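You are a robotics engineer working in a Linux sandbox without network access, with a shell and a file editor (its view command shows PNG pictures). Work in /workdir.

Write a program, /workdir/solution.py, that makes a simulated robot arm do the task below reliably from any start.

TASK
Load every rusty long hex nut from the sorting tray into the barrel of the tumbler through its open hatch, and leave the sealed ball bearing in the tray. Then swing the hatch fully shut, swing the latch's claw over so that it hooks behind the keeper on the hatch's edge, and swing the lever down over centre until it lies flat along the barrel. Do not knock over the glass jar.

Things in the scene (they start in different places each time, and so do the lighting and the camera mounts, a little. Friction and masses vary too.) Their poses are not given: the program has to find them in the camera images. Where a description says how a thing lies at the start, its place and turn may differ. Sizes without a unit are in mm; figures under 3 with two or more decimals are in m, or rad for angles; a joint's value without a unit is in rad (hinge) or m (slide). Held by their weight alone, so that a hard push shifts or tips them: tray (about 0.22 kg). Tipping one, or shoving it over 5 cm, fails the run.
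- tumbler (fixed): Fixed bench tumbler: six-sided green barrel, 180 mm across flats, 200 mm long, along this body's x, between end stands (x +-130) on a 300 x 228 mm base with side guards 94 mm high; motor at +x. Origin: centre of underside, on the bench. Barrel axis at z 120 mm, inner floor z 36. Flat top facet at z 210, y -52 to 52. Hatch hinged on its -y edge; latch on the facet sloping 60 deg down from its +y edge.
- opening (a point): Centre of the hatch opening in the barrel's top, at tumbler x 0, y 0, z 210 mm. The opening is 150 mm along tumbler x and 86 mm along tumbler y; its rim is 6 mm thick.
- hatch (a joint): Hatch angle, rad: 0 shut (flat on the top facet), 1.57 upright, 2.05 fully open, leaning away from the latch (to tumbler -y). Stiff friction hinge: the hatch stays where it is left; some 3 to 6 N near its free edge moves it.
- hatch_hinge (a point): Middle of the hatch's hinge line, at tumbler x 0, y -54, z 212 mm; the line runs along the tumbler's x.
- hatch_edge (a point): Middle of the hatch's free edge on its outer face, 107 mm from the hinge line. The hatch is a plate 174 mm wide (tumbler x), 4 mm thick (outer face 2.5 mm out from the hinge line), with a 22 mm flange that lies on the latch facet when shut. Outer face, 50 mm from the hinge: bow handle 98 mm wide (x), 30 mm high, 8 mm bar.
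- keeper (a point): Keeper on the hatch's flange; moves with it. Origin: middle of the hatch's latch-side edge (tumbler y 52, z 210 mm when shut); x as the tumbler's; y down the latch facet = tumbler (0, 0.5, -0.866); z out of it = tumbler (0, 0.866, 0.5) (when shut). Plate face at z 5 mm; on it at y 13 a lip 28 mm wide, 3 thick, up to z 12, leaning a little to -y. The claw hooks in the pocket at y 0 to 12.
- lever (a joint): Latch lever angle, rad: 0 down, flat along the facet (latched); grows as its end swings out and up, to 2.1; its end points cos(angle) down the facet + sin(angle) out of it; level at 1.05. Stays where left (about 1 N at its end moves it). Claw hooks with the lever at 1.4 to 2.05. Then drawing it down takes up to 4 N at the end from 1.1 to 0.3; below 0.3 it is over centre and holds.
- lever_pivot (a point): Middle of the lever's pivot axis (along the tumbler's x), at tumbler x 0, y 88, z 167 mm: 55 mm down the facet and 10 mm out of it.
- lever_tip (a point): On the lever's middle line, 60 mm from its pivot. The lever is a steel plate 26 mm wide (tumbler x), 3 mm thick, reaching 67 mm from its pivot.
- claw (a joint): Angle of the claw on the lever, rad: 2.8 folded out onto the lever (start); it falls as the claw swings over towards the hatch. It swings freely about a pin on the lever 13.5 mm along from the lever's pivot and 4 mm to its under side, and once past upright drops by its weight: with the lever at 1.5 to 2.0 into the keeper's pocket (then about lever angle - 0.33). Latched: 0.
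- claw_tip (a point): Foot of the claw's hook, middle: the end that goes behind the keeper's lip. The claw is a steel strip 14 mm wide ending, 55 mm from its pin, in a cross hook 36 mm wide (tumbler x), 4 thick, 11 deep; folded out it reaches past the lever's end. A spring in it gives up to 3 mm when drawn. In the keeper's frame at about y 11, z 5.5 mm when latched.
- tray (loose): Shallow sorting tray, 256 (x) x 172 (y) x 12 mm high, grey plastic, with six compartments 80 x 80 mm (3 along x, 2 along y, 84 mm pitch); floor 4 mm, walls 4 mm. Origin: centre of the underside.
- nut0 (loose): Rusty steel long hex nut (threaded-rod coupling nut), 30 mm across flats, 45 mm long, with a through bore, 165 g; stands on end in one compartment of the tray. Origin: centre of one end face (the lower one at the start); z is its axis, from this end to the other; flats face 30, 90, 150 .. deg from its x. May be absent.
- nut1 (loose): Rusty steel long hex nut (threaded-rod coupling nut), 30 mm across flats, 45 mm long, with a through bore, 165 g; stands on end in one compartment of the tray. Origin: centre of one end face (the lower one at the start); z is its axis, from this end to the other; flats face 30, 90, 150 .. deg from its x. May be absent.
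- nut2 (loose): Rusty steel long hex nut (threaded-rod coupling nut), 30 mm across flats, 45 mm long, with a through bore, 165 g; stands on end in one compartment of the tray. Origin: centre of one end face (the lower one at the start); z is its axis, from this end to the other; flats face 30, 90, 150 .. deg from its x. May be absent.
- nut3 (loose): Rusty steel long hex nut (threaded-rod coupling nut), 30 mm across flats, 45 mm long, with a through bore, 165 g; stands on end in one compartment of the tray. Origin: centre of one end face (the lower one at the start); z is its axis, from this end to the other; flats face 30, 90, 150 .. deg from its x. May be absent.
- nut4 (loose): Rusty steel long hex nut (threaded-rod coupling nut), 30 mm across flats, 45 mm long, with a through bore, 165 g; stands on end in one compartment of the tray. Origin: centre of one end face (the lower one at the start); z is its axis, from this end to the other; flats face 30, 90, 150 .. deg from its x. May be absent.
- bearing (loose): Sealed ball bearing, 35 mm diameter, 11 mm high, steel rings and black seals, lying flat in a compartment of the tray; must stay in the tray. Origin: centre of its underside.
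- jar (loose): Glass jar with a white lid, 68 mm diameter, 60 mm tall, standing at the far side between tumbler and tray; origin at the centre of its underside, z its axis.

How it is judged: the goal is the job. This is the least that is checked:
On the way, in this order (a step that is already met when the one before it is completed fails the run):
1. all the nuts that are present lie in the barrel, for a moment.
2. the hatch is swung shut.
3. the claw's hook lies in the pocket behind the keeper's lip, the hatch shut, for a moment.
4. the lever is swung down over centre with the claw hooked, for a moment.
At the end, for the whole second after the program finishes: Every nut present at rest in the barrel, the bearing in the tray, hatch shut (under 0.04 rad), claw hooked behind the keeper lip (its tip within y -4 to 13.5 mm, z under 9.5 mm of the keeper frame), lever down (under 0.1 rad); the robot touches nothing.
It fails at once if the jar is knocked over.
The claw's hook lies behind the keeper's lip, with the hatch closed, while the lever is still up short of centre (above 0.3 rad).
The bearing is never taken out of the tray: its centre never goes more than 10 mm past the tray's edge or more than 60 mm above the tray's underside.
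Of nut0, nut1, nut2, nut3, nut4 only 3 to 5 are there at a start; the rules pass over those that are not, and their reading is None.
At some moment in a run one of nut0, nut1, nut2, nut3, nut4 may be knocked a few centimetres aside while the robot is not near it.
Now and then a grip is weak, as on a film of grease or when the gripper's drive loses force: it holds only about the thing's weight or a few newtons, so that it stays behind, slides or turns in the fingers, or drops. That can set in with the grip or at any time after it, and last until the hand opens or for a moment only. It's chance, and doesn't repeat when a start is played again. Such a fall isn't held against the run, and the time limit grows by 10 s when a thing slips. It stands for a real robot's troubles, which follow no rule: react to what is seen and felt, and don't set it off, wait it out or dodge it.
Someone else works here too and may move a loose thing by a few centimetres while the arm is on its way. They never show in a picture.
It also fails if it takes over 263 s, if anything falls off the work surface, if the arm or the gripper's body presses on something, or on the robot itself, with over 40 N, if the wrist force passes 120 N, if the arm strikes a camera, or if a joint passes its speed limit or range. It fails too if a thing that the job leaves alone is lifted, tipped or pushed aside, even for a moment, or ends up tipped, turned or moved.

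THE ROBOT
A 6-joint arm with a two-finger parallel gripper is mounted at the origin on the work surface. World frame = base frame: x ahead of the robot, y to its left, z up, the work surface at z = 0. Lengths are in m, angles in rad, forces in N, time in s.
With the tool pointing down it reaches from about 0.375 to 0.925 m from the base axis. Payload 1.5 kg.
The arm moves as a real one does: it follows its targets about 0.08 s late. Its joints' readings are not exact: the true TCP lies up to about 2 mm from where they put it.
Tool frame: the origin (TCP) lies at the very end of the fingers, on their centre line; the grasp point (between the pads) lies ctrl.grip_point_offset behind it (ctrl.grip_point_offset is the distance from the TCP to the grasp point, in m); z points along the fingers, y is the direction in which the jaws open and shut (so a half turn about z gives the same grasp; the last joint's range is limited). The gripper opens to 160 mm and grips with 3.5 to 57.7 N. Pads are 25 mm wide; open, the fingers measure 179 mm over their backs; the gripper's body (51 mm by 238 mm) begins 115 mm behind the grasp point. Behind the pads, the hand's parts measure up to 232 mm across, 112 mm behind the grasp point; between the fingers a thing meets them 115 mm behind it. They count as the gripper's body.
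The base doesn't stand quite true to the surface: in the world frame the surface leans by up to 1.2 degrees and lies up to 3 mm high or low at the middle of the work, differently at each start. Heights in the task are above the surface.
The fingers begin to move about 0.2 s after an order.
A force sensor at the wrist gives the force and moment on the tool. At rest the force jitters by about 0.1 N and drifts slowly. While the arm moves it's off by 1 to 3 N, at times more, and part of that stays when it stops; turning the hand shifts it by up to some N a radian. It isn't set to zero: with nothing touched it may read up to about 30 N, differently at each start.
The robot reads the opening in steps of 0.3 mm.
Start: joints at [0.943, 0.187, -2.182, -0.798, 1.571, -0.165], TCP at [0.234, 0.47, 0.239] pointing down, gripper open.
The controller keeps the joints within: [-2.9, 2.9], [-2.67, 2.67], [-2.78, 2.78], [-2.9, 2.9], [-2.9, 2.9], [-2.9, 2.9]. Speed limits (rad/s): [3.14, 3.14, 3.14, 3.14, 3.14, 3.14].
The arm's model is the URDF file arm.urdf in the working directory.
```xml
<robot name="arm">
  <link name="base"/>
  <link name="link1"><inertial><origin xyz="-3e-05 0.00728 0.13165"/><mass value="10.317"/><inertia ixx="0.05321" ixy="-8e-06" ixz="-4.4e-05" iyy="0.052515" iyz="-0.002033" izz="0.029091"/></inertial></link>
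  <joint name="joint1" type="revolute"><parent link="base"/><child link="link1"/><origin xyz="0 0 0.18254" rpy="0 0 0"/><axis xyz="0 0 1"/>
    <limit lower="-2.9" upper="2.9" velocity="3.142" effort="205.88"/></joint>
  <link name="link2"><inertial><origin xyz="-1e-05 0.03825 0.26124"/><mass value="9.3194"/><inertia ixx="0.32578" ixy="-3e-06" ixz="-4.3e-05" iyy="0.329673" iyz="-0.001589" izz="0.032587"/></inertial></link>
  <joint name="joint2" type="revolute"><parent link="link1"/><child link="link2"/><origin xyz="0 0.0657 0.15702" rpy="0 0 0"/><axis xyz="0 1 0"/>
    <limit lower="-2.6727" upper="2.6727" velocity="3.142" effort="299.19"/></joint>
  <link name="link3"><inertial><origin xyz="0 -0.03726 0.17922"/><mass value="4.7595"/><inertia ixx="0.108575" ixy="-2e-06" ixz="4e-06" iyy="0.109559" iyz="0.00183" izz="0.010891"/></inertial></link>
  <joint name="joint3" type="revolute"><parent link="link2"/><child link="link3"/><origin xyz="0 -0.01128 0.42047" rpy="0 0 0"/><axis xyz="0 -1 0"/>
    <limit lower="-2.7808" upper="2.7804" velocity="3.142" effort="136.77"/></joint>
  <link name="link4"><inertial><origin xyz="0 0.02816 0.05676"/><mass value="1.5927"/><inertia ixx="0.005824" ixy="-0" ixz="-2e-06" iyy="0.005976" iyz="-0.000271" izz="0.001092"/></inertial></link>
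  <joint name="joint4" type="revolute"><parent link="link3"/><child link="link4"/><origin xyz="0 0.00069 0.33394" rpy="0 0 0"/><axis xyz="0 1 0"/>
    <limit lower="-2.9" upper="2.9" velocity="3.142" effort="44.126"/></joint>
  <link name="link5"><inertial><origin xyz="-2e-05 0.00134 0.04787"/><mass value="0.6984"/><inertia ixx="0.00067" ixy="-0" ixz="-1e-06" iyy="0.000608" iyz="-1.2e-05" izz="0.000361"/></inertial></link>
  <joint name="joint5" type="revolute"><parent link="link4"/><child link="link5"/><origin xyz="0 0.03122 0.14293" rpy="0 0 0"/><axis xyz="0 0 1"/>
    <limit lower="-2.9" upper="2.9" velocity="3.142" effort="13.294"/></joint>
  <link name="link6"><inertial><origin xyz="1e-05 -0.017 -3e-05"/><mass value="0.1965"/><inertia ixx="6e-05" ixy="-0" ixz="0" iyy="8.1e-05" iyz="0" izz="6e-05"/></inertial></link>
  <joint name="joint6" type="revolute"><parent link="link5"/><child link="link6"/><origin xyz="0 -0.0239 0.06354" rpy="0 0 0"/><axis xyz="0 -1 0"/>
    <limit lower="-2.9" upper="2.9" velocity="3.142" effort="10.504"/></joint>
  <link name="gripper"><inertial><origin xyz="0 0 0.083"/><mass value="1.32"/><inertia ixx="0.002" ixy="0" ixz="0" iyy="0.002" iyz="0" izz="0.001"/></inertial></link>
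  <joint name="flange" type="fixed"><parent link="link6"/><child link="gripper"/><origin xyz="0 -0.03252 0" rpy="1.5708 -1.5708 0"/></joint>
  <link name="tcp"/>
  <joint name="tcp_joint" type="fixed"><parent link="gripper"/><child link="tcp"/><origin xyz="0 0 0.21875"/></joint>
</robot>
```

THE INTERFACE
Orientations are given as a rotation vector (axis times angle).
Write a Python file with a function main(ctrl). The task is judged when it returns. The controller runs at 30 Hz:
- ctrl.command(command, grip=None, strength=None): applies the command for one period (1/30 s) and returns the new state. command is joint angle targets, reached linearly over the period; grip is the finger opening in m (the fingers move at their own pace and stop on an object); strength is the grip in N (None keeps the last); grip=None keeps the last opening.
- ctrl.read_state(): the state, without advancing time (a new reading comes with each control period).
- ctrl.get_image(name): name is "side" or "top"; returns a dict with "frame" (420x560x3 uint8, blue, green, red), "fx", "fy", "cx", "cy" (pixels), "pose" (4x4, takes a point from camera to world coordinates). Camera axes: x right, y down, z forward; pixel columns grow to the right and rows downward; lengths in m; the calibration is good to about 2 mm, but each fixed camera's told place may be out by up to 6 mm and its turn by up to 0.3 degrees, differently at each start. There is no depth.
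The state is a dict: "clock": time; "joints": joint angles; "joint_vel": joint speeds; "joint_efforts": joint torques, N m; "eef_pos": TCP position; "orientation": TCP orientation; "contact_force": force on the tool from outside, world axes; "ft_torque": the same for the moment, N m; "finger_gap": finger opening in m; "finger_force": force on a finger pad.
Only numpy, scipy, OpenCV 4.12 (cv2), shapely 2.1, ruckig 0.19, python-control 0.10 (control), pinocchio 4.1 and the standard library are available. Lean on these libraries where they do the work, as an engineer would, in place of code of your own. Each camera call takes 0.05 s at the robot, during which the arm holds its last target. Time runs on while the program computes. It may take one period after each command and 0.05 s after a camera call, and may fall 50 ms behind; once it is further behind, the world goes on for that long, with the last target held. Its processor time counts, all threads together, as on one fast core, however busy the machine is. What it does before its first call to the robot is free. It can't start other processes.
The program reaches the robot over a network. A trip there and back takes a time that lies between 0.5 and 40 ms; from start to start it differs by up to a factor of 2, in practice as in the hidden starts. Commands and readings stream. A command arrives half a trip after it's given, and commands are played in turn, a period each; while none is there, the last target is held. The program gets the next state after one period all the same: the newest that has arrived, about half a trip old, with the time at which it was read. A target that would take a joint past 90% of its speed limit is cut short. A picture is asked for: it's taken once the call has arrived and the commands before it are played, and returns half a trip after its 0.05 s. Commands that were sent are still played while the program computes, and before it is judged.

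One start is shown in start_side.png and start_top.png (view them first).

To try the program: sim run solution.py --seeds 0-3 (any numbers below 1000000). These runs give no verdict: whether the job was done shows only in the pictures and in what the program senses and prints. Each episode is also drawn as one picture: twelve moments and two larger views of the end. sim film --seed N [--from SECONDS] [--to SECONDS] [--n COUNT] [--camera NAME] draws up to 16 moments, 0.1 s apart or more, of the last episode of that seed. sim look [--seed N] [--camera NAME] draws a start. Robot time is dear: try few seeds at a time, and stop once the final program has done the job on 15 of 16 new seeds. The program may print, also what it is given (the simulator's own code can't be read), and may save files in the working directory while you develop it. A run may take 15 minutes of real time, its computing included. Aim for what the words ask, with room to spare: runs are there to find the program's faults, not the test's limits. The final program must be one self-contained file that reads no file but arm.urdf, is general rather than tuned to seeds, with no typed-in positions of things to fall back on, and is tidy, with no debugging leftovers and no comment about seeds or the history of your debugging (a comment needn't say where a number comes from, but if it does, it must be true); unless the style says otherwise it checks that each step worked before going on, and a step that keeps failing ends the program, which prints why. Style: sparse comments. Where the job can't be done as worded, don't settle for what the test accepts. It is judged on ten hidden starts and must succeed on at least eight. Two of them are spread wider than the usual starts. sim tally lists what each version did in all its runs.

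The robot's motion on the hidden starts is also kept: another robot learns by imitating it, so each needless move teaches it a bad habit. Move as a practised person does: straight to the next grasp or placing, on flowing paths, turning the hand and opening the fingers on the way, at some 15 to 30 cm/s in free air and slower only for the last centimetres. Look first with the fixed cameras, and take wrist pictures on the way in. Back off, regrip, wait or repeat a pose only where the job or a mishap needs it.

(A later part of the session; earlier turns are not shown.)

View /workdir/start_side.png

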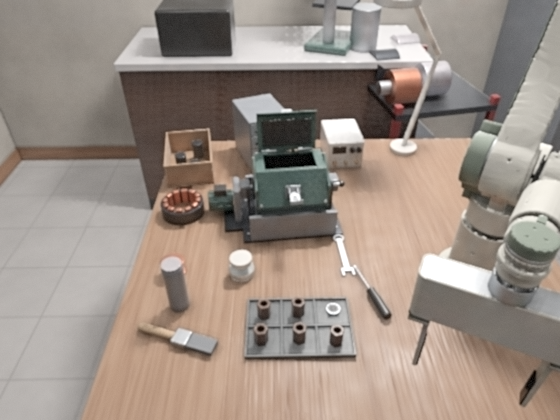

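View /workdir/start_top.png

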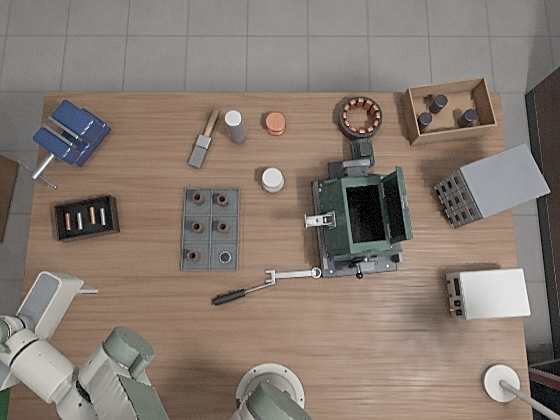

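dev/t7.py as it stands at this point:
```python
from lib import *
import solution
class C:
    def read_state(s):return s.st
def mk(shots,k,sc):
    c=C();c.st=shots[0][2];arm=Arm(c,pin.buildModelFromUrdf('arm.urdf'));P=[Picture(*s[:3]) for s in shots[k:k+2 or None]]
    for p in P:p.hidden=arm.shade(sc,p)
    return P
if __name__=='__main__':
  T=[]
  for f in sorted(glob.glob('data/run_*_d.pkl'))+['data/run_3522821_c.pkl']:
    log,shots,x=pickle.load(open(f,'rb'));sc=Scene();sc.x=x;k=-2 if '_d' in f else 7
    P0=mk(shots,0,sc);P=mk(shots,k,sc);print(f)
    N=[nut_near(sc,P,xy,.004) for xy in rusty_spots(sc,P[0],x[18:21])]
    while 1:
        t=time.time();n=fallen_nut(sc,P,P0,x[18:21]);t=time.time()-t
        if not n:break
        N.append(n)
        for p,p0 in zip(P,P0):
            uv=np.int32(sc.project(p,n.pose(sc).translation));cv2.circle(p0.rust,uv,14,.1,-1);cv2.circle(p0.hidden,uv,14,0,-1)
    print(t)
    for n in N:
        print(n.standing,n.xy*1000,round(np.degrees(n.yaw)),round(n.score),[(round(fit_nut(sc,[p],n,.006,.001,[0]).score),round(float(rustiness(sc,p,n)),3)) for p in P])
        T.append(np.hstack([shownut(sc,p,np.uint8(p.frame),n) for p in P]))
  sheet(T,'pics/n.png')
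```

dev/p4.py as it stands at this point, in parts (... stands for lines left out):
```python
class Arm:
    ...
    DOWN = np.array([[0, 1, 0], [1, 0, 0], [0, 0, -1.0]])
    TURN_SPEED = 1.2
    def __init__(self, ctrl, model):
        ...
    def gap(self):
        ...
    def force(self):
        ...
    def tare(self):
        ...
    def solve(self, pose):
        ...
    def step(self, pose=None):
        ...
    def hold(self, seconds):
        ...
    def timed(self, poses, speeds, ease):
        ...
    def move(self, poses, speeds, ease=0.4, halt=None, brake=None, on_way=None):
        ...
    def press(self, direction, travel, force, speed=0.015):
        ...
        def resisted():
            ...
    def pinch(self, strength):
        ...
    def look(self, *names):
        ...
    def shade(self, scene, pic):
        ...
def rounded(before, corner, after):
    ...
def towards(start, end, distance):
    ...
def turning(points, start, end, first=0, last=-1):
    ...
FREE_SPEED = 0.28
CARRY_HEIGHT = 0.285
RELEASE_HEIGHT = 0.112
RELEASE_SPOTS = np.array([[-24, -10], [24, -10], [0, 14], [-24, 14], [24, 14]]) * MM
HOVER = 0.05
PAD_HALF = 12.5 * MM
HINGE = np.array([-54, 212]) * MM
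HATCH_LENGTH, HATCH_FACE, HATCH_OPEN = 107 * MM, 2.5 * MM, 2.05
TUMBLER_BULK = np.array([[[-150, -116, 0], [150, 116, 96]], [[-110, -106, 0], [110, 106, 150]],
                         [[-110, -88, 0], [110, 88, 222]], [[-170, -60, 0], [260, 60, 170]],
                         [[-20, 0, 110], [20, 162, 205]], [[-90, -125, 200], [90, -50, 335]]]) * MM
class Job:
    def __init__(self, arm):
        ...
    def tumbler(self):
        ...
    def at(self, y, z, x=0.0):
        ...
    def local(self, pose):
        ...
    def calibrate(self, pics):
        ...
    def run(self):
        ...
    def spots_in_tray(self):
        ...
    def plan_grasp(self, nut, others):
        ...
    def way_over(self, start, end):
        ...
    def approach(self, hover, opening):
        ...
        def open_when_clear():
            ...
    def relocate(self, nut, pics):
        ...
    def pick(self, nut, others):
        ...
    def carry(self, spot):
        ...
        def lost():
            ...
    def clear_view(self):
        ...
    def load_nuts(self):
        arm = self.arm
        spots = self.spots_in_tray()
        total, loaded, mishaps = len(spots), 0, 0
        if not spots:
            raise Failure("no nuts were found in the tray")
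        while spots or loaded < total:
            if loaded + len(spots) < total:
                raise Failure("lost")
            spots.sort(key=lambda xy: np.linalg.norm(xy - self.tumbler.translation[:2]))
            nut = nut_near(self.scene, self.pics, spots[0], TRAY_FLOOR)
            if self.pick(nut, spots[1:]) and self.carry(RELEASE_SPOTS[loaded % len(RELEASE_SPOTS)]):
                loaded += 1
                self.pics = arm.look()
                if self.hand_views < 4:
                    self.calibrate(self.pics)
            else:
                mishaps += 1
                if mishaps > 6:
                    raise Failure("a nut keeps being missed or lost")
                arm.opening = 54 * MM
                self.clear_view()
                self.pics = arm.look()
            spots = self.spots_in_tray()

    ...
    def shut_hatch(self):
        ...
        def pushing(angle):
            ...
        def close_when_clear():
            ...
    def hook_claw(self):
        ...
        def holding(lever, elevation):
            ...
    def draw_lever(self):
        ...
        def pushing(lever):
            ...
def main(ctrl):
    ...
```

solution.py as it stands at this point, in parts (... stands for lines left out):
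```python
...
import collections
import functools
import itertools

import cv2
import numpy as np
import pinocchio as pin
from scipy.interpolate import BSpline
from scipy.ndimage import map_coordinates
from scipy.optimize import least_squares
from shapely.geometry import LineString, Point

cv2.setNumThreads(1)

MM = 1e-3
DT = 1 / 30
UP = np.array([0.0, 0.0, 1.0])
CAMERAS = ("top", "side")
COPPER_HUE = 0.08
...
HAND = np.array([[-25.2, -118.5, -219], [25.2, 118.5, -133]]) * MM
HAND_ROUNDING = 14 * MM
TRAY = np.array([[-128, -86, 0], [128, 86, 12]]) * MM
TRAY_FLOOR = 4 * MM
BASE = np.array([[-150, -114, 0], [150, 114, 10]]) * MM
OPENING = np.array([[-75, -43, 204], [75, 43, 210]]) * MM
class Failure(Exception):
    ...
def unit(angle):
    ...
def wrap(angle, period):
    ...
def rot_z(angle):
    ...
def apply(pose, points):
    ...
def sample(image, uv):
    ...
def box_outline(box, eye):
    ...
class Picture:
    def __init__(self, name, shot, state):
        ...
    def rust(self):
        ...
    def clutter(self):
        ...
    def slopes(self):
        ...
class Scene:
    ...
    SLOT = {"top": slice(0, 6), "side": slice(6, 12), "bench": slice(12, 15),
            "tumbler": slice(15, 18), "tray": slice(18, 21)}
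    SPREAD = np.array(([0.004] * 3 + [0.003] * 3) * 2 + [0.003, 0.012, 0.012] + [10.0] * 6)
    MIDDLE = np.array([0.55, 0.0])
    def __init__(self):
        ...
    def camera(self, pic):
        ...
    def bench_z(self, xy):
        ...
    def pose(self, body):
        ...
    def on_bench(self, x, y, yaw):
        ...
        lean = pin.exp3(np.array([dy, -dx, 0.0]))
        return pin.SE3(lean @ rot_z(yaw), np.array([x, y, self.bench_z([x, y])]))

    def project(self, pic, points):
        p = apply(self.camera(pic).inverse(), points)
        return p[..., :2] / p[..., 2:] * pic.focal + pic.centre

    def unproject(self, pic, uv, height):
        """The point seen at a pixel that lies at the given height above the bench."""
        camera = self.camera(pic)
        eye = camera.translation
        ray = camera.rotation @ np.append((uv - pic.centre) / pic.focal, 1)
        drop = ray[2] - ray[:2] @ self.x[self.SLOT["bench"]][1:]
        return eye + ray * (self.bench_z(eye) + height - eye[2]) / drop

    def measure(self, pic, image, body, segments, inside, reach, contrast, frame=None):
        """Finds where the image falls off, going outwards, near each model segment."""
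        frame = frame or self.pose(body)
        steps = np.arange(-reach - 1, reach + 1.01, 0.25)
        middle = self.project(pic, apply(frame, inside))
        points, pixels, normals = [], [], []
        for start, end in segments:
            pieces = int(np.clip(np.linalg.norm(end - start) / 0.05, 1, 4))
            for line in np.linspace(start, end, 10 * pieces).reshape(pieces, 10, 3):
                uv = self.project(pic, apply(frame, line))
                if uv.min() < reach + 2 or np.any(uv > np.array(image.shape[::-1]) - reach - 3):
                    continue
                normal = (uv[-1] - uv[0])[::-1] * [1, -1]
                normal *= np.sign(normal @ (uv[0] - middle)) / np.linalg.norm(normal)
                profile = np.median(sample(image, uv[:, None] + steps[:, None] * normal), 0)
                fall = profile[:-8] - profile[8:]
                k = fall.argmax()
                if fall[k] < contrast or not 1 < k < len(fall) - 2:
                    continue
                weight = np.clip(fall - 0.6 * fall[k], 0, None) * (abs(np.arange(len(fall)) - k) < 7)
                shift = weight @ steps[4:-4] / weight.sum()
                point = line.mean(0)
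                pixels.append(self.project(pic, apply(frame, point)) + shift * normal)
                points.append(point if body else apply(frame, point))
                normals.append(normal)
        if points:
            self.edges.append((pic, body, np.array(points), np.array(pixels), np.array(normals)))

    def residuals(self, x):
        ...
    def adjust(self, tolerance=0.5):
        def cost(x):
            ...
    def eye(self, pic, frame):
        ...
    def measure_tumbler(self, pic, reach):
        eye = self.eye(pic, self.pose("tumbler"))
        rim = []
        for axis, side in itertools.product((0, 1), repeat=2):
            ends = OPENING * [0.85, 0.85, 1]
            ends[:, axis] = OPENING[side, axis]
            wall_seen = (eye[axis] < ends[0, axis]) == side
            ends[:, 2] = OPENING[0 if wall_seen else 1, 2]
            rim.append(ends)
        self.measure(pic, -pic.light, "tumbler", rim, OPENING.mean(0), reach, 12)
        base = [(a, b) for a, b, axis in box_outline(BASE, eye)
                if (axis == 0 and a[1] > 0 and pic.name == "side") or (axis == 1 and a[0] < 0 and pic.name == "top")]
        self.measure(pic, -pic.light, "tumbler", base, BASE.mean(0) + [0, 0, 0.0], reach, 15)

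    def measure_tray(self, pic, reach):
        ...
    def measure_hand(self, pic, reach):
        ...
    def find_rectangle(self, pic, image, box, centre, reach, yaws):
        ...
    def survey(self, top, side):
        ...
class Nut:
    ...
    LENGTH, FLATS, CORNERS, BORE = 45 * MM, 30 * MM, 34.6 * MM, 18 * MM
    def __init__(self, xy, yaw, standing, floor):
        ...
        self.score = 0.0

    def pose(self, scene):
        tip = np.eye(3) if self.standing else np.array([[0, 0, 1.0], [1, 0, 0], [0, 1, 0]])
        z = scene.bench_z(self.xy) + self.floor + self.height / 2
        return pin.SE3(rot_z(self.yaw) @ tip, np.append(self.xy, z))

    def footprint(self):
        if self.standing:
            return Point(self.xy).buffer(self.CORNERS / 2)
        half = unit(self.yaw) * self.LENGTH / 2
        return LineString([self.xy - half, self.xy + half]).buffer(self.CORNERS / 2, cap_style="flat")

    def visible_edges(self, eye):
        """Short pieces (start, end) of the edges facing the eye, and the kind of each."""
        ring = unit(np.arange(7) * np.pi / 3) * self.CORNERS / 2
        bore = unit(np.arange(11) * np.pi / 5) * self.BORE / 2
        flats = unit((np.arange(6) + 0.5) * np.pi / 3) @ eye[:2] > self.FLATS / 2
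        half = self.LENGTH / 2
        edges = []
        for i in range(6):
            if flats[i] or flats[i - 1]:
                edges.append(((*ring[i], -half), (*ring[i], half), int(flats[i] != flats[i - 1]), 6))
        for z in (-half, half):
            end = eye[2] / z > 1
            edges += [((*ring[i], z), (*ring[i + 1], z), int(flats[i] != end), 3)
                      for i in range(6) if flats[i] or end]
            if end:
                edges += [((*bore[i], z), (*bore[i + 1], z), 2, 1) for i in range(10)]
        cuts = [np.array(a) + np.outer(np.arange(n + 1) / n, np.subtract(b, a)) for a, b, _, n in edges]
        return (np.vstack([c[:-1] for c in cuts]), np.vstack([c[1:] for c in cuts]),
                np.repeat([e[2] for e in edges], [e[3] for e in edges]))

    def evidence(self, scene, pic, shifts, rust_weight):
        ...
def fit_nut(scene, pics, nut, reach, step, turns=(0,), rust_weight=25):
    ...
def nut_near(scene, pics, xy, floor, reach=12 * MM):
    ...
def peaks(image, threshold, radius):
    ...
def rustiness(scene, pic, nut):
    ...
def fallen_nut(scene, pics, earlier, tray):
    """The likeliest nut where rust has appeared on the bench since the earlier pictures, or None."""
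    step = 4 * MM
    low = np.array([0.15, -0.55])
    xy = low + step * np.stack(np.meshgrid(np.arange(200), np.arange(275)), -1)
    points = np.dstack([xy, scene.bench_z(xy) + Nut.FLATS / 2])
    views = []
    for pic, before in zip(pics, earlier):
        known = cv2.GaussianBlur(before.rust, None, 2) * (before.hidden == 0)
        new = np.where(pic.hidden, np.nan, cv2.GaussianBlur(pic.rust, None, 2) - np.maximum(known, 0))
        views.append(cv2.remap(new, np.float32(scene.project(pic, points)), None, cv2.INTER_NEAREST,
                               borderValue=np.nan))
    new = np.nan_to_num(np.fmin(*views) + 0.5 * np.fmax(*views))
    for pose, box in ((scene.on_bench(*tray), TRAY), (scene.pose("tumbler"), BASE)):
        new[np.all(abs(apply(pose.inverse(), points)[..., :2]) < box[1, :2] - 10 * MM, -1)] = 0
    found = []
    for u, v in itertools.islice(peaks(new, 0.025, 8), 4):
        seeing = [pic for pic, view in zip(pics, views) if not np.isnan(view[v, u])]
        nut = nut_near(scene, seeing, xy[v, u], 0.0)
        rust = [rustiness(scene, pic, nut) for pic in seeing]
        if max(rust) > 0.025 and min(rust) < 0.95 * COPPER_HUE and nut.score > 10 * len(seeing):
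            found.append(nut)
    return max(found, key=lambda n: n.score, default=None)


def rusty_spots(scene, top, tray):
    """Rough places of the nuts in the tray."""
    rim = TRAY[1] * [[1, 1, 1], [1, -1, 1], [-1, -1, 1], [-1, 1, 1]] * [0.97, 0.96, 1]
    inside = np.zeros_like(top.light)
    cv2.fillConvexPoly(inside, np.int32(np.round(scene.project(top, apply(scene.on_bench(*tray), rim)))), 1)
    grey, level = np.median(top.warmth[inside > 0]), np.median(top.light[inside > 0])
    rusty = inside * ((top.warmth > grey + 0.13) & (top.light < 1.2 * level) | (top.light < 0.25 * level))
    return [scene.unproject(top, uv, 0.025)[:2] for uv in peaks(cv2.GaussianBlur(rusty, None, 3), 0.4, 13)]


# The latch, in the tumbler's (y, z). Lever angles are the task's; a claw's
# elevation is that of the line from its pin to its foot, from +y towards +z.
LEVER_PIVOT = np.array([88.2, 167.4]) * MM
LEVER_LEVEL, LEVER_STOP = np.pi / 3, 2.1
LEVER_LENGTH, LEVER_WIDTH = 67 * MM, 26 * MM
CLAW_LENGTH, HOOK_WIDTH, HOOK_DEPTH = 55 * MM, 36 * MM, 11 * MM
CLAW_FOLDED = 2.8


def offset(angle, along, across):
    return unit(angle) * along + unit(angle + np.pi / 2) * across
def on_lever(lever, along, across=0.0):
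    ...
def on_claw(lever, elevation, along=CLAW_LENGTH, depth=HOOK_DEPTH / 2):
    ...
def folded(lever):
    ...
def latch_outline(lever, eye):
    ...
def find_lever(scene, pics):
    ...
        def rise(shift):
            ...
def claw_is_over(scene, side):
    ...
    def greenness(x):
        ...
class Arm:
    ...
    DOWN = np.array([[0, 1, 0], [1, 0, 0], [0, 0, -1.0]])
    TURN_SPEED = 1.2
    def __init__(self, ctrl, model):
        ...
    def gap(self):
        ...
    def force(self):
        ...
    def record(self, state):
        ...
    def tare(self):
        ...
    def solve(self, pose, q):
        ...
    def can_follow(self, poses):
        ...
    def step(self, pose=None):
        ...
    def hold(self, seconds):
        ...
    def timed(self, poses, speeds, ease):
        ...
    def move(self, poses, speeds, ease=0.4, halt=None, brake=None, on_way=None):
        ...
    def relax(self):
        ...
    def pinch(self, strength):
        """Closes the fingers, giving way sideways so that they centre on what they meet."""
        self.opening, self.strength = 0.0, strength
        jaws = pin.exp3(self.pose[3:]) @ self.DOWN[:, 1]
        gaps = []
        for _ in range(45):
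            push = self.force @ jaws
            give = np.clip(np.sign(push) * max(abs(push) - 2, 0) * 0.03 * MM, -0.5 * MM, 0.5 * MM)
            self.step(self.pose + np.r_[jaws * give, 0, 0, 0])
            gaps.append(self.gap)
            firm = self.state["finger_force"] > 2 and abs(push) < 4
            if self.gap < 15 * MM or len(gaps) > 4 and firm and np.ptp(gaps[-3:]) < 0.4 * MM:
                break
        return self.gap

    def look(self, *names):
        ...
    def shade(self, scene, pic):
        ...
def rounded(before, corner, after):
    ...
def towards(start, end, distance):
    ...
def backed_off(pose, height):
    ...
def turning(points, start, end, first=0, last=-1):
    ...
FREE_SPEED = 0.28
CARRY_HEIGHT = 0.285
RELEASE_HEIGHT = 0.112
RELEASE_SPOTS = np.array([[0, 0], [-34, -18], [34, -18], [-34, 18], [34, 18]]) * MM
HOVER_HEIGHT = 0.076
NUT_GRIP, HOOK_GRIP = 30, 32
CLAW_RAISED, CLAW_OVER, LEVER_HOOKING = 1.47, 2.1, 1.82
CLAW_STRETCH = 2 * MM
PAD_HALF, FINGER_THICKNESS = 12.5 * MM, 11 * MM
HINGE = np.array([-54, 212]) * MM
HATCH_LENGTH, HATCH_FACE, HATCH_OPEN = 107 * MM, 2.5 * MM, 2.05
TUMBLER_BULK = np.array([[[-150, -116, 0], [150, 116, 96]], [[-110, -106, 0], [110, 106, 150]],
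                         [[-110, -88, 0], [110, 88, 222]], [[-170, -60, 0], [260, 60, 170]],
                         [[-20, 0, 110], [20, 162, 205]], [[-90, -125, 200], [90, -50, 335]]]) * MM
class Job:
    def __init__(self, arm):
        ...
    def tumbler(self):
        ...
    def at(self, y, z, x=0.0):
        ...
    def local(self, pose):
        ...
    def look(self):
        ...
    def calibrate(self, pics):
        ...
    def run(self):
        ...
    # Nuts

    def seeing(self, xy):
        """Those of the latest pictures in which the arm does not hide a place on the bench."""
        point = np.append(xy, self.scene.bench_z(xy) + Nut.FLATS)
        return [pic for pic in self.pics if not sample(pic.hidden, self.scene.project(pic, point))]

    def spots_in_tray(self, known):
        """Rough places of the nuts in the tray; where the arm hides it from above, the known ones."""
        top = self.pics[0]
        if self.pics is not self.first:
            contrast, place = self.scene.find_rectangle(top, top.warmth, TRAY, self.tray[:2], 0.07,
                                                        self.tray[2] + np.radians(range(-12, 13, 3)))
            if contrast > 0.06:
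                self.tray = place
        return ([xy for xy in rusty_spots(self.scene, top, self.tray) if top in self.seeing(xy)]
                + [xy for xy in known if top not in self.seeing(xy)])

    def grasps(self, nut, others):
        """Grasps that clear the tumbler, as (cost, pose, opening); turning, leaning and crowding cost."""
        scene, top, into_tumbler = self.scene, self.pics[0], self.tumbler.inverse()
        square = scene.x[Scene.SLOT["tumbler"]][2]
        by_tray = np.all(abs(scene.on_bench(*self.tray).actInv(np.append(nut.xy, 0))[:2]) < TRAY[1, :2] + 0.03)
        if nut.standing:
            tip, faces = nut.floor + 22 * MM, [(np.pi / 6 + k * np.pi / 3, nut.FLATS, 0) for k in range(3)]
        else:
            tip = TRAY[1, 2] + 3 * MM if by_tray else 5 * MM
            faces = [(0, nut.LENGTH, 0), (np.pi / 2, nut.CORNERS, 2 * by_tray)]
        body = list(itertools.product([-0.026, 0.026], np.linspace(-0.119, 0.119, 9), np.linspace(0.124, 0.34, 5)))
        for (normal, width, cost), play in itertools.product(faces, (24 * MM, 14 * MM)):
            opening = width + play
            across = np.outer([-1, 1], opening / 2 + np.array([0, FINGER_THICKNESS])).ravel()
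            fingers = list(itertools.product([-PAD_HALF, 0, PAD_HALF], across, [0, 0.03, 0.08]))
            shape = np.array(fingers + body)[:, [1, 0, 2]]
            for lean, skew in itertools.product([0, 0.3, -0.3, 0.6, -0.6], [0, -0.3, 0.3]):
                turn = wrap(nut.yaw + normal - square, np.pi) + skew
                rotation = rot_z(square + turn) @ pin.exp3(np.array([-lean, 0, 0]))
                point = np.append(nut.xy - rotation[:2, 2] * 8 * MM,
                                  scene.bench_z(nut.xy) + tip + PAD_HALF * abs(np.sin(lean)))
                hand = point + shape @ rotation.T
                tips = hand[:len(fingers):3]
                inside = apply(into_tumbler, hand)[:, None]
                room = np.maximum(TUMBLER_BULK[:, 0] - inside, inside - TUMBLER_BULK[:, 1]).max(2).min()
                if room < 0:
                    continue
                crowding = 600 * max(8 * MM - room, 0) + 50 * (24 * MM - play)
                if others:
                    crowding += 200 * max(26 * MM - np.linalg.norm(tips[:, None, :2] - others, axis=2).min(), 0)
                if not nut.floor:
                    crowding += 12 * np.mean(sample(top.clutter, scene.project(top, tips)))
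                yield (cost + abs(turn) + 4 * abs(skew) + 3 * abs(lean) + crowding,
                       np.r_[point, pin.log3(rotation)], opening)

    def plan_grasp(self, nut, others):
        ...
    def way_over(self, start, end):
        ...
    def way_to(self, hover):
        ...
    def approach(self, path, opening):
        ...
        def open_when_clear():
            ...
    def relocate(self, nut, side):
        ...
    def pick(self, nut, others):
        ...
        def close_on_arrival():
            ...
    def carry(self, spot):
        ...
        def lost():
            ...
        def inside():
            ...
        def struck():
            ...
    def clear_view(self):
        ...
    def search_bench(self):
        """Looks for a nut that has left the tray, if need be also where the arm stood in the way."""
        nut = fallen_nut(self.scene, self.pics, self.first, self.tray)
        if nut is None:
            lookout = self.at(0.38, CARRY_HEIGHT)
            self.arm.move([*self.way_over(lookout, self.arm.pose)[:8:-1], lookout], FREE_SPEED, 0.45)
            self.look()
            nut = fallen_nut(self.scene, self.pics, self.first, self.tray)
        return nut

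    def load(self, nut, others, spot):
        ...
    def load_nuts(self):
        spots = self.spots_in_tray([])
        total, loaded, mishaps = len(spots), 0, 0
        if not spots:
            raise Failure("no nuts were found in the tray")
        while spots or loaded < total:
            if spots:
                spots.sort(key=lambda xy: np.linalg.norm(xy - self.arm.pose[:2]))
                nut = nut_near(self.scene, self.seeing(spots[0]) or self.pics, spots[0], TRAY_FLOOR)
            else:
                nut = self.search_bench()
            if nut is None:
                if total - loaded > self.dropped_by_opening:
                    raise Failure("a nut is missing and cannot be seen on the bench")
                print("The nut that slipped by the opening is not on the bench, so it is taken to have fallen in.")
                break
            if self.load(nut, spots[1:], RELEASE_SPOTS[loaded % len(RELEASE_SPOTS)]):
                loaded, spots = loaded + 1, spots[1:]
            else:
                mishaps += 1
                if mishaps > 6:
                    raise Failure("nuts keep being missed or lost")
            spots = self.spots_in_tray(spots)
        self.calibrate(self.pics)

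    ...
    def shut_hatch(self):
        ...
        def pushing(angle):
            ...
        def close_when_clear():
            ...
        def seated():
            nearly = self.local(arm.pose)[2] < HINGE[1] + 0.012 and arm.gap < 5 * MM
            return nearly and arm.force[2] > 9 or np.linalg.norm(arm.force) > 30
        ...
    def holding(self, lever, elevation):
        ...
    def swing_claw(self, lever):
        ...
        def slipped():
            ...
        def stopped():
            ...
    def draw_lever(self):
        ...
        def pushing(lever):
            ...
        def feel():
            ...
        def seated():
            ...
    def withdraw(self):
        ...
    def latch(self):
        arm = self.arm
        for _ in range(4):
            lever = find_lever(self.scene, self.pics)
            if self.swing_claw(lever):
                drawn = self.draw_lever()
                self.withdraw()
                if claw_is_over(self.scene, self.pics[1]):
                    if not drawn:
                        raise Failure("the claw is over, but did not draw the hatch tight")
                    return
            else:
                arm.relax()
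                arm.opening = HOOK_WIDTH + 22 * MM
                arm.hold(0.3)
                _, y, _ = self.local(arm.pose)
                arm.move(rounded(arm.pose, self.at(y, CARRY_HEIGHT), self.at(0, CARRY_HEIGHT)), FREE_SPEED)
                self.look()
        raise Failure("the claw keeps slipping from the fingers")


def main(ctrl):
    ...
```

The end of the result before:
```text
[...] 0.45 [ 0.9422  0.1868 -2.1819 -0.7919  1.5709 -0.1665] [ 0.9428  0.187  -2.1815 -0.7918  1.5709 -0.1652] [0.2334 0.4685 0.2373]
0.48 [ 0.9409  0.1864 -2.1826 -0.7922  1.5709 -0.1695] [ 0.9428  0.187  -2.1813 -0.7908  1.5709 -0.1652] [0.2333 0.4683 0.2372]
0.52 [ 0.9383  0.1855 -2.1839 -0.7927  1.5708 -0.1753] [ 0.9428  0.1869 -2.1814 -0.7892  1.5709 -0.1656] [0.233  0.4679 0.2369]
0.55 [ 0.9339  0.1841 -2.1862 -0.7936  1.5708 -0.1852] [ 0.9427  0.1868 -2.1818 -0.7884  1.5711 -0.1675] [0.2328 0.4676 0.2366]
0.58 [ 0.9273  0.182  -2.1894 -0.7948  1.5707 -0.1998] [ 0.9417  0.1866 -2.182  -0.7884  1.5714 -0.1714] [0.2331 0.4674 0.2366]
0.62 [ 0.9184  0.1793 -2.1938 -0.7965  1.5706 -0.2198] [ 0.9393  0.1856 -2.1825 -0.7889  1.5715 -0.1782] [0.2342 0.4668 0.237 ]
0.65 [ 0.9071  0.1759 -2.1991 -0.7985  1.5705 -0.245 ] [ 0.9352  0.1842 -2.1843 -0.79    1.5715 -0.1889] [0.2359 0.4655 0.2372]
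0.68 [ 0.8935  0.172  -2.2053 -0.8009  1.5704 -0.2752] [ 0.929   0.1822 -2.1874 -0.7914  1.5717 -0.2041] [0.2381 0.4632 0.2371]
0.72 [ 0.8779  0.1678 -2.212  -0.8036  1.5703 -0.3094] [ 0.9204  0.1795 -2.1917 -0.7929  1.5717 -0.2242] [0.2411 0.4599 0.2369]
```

```bash
cd /workdir; python - <<'E'
exec(open('dev/ed.py').read())
rep("from scipy.interpolate import BSpline\n","");rep("from shapely.geometry import LineString, Point\n","")
sub("    def footprint","    def visible_edges","")
sub("    def unproject","    def measure(",'''    def look_up(self, pic, image, points):
        """The image's values at a grid of points; NaN where they are out of view or behind the arm."""
        return cv2.remap(np.where(pic.hidden, np.nan, image), np.float32(self.project(pic, points)), None,
                         cv2.INTER_NEAREST, borderValue=np.nan)

''')
rep("frame = frame or self.pose(body)","frame = self.pose(body) if body else frame")
rep("BASE.mean(0) + [0, 0, 0.0]","BASE.mean(0)")
rep("LEVER_LENGTH, LEVER_WIDTH = 67 * MM, 26 * MM","LEVER_WIDTH = 26 * MM")
sub("        new = np.where(pic.hidden","    new = np.nan_to_num","        views.append(scene.look_up(pic, cv2.GaussianBlur(pic.rust, None, 2) - np.maximum(known, 0), points))\n")
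sub("def rusty_spots","# The latch, in",'''def nuts_in_tray(scene, pics, tray):
    """Rough places of the nuts in the tray: brown on grey from above, rust from the side."""
    top, side = pics
    pose, step = scene.on_bench(*tray), 4 * MM
    rim = TRAY[1] * [[1, 1, 1], [1, -1, 1], [-1, -1, 1], [-1, 1, 1]] * [0.97, 0.96, 1]
    inside = np.zeros_like(top.light)
    cv2.fillConvexPoly(inside, np.int32(np.round(scene.project(top, apply(pose, rim)))), 1)
    brown = inside * (top.warmth > np.median(top.warmth[inside > 0]) + 0.12)
    grid = np.meshgrid(*(np.arange(-half, half + step / 2, step) for half in TRAY[1, :2]), [0.025])
    points = apply(pose, np.concatenate(grid, -1))
    views = [scene.look_up(pic, cv2.GaussianBlur(image, None, 3), points)
             for pic, image in ((top, brown), (side, np.clip(side.rust / 0.04, 0, 1)))]
    both = np.nan_to_num(np.fmin(*views) + np.fmax(*views)) / 2
    return [points[v, u, :2] for u, v in peaks(both, 0.42, 10)]


''')
sub("    def spots_in_tray","    def grasps",'''    def follow_tray(self):
        top = self.pics[0]
        contrast, place = self.scene.find_rectangle(top, top.warmth, TRAY, self.tray[:2], 0.07,
                                                    self.tray[2] + np.radians(range(-12, 13, 3)))
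        if contrast > 0.06:
            self.tray = place

''')
rep("spots = self.spots_in_tray([])","spots = nuts_in_tray(self.scene, self.pics, self.tray)")
rep("            spots = self.spots_in_tray(spots)\n","            self.follow_tray()\n            spots = nuts_in_tray(self.scene, self.pics, self.tray)\n")
rep("loaded, spots = loaded + 1, spots[1:]","loaded += 1")
rep("""            firm = self.state["finger_force"] > 2 and abs(push) < 4
            if self.gap < 15 * MM or len(gaps) > 4 and firm and np.ptp(gaps[-3:]) < 0.4 * MM:""","""            met = self.gap < gaps[0] - 2 * MM or self.state["finger_force"] > 2
            if self.gap < 15 * MM or met and abs(push) < 4 and len(gaps) > 4 and np.ptp(gaps[-3:]) < 0.4 * MM:""")
rep("self.at(0.38, CARRY_HEIGHT)","self.at(0.38, CARRY_HEIGHT, 0.1)")
rep("nearly and arm.force[2] > 9","nearly and arm.force[2] > 11")
rep("""                if claw_is_over(self.scene, self.pics[1]):
                    if not drawn:
                        raise Failure("the claw is over, but did not draw the hatch tight")
                    return
""","""                over = claw_is_over(self.scene, self.pics[1])
                if drawn and over:
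                    return
                if drawn or over:
                    raise Failure("the claw was not both felt and seen to hook")
""")
save()
E
cat > dev/t12.py <<'E'
from t7 import *
import solution
orig=solution.peaks;L=[]
def pk(im,th,r):
    v=[float(im[a[1],a[0]]) for a in itertools.islice(orig(im,.02,r),8)];L.append(v);return orig(im,th,r)
solution.peaks=pk
def summ(tag):
    v=np.concatenate(L);print(tag,'weakest in',np.sort(v[v>.42])[:5],'strongest out',np.sort(v[v<=.42])[-5:],[int((np.array(l)>.42).sum()) for l in L]);L.clear()
H=[]
for f in sorted(glob.glob('data/cap*')):
    d=pickle.load(open(f,'rb'));sh=[(n,d[n][0],d['state']) for n in CAMERAS];sc=Scene();P=mk(sh,0,sc);sc.survey(*P);S=nuts_in_tray(sc,P,sc.x[18:21])
    N=[nut_near(sc,P,xy,.004) for xy in S];assert all(n.standing for n in N);e=max(np.linalg.norm(n.xy-s) for n,s in zip(N,S))
    W=sc.pose('tumbler');A=np.arange(1.4,2.2,.02);p=P[0]
    def edge(a,d):
        pts=[(x,*(HINGE+offset(a,HATCH_LENGTH,HATCH_FACE)+[d,0])) for x in np.linspace(-.08,.08,15)]
        return sample(p.warmth,sc.project(p,apply(W,pts))).mean()
    H.append((A[np.argmax([edge(a,-.004)-edge(a,.004) for a in A])],e*1e3))
summ('caps');print(np.array(H).T)
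for f in sorted(glob.glob('data/run_*_[bcdefg].pkl')):
    log,shots,x=pickle.load(open(f,'rb'));sc=Scene()
    if x is None or len(shots)<4:continue
    sc.x=x
    for k in [i for i,s in enumerate(shots) if s[0]=='top' and s[2]['eef_pos'][2]>.1]:nuts_in_tray(sc,mk(shots,k,sc),x[18:21])
    summ(f[9:])
E
python dev/t12.py
```

```text
caps weakest in [0.53 0.54 0.62 0.63 0.64] strongest out [0.23 0.24 0.24 0.24 0.26] [4, 3, 4, 4, 3, 3, 5, 3, 4, 5, 3, 3, 5, 5, 4, 5, 3, 5, 4, 5, 3, 4, 4, 3]
[[ 1.8   1.82  1.74  1.96  1.96  1.8   2.02  1.78  1.92  2.    1.88  1.94  1.82  1.84  1.96  1.74  1.88  1.72  1.86  1.9   1.78  1.92  1.78  1.94]
 [ 3.61  2.24  7.62  5.1   5.1   3.61  3.    2.24  3.61  5.1  10.    5.    4.24  3.61  5.39  2.24  1.41  3.16  1.41  3.61  3.16  6.08  3.16  4.12]]
2926043_e.pkl weakest in [0.44 0.44 0.45 0.46 0.76] strongest out [0.18 0.19 0.19 0.22 0.23] [3, 3, 2, 2, 1, 0, 0]
2939220_b.pkl weakest in [0.68 0.68 0.68 0.69 0.69] strongest out [0.18 0.19 0.25 0.26 0.27] [4, 3, 2, 1, 0]
2981986_e.pkl weakest in [0.75 0.75 0.79 0.8  0.81] strongest out [0.12 0.15 0.15 0.25 0.25] [3, 2, 1, 1, 0, 0, 0, 0]
2987304_f.pkl weakest in [0.74 0.74 0.76 0.77 0.77] strongest out [0.18 0.18 0.2  0.2  0.22] [3, 2, 1, 0, 0]
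3028171_d.pkl weakest in [0.71 0.73 0.73 0.73 0.74] strongest out [0.25 0.26 0.28 0.28 0.28] [5, 5, 4, 3, 3, 2]
3065644_b.pkl weakest in [0.76 0.77 0.77 0.78 0.78] strongest out [0.11 0.11 0.11 0.12 0.12] [3, 2, 1, 0, 0]
3111418_f.pkl weakest in [0.64 0.81 0.81 0.81 0.82] strongest out [0.15 0.16 0.17 0.18 0.18] [5, 4, 3, 2, 1, 0, 0]
3111418_g.pkl weakest in [0.64 0.81 0.82 0.82 0.82] strongest out [0.17 0.17 0.17 0.18 0.18] [5, 4, 3, 2, 1, 0, 0, 0]
3129989_b.pkl weakest in [0.69 0.69 0.7  0.73 0.73] strongest out [0.26 0.27 0.27 0.27 0.29] [5, 4, 3, 2, 1, 0, 0]
3129989_g.pkl weakest in [0.69 0.69 0.71 0.71 0.72] strongest out [0.26 0.28 0.28 0.28 0.28] [5, 4, 3, 2, 1, 0, 0, 0]
3149387_f.pkl weakest in [0.76 0.76 0.79 0.8  0.8 ] strongest out [0.15 0.15 0.17 0.17 0.18] [5, 4, 3, 2, 1, 0, 0]
3245810_d.pkl weakest in [0.72 0.73 0.73 0.74 0.74] strongest out [0.12 0.12 0.13 0.13 0.15] [5, 4, 4, 3, 2, 1]
3282406_g.pkl weakest in [0.82 0.83 0.84 0.85 0.85] strongest out [0.16 0.2  0.21 0.21 0.21] [4, 3, 3, 2, 1, 0, 0, 0]
3373738_d.pkl weakest in [0.45 0.5  0.51 0.55 0.59] strongest out [0.14 0.14 0.15 0.16 0.16] [5, 4, 4, 3, 2, 3]
3460747_f.pkl weakest in [0.71 0.72 0.75 0.8  0.83] strongest out [0.21 0.22 0.22 0.23 0.23] [3, 2, 1, 0, 0]
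3513144_e.pkl weakest in [0.54 0.56 0.62 0.63 0.64] strongest out [0.19 0.19 0.19 0.23 0.23] [4, 3, 2, 2, 1, 0, 0, 0]
3522821_c.pkl weakest in [0.84 0.84 0.85 0.85 0.86] strongest out [0.17 0.18 0.18 0.18 0.19] [3, 2, 2, 2]
```

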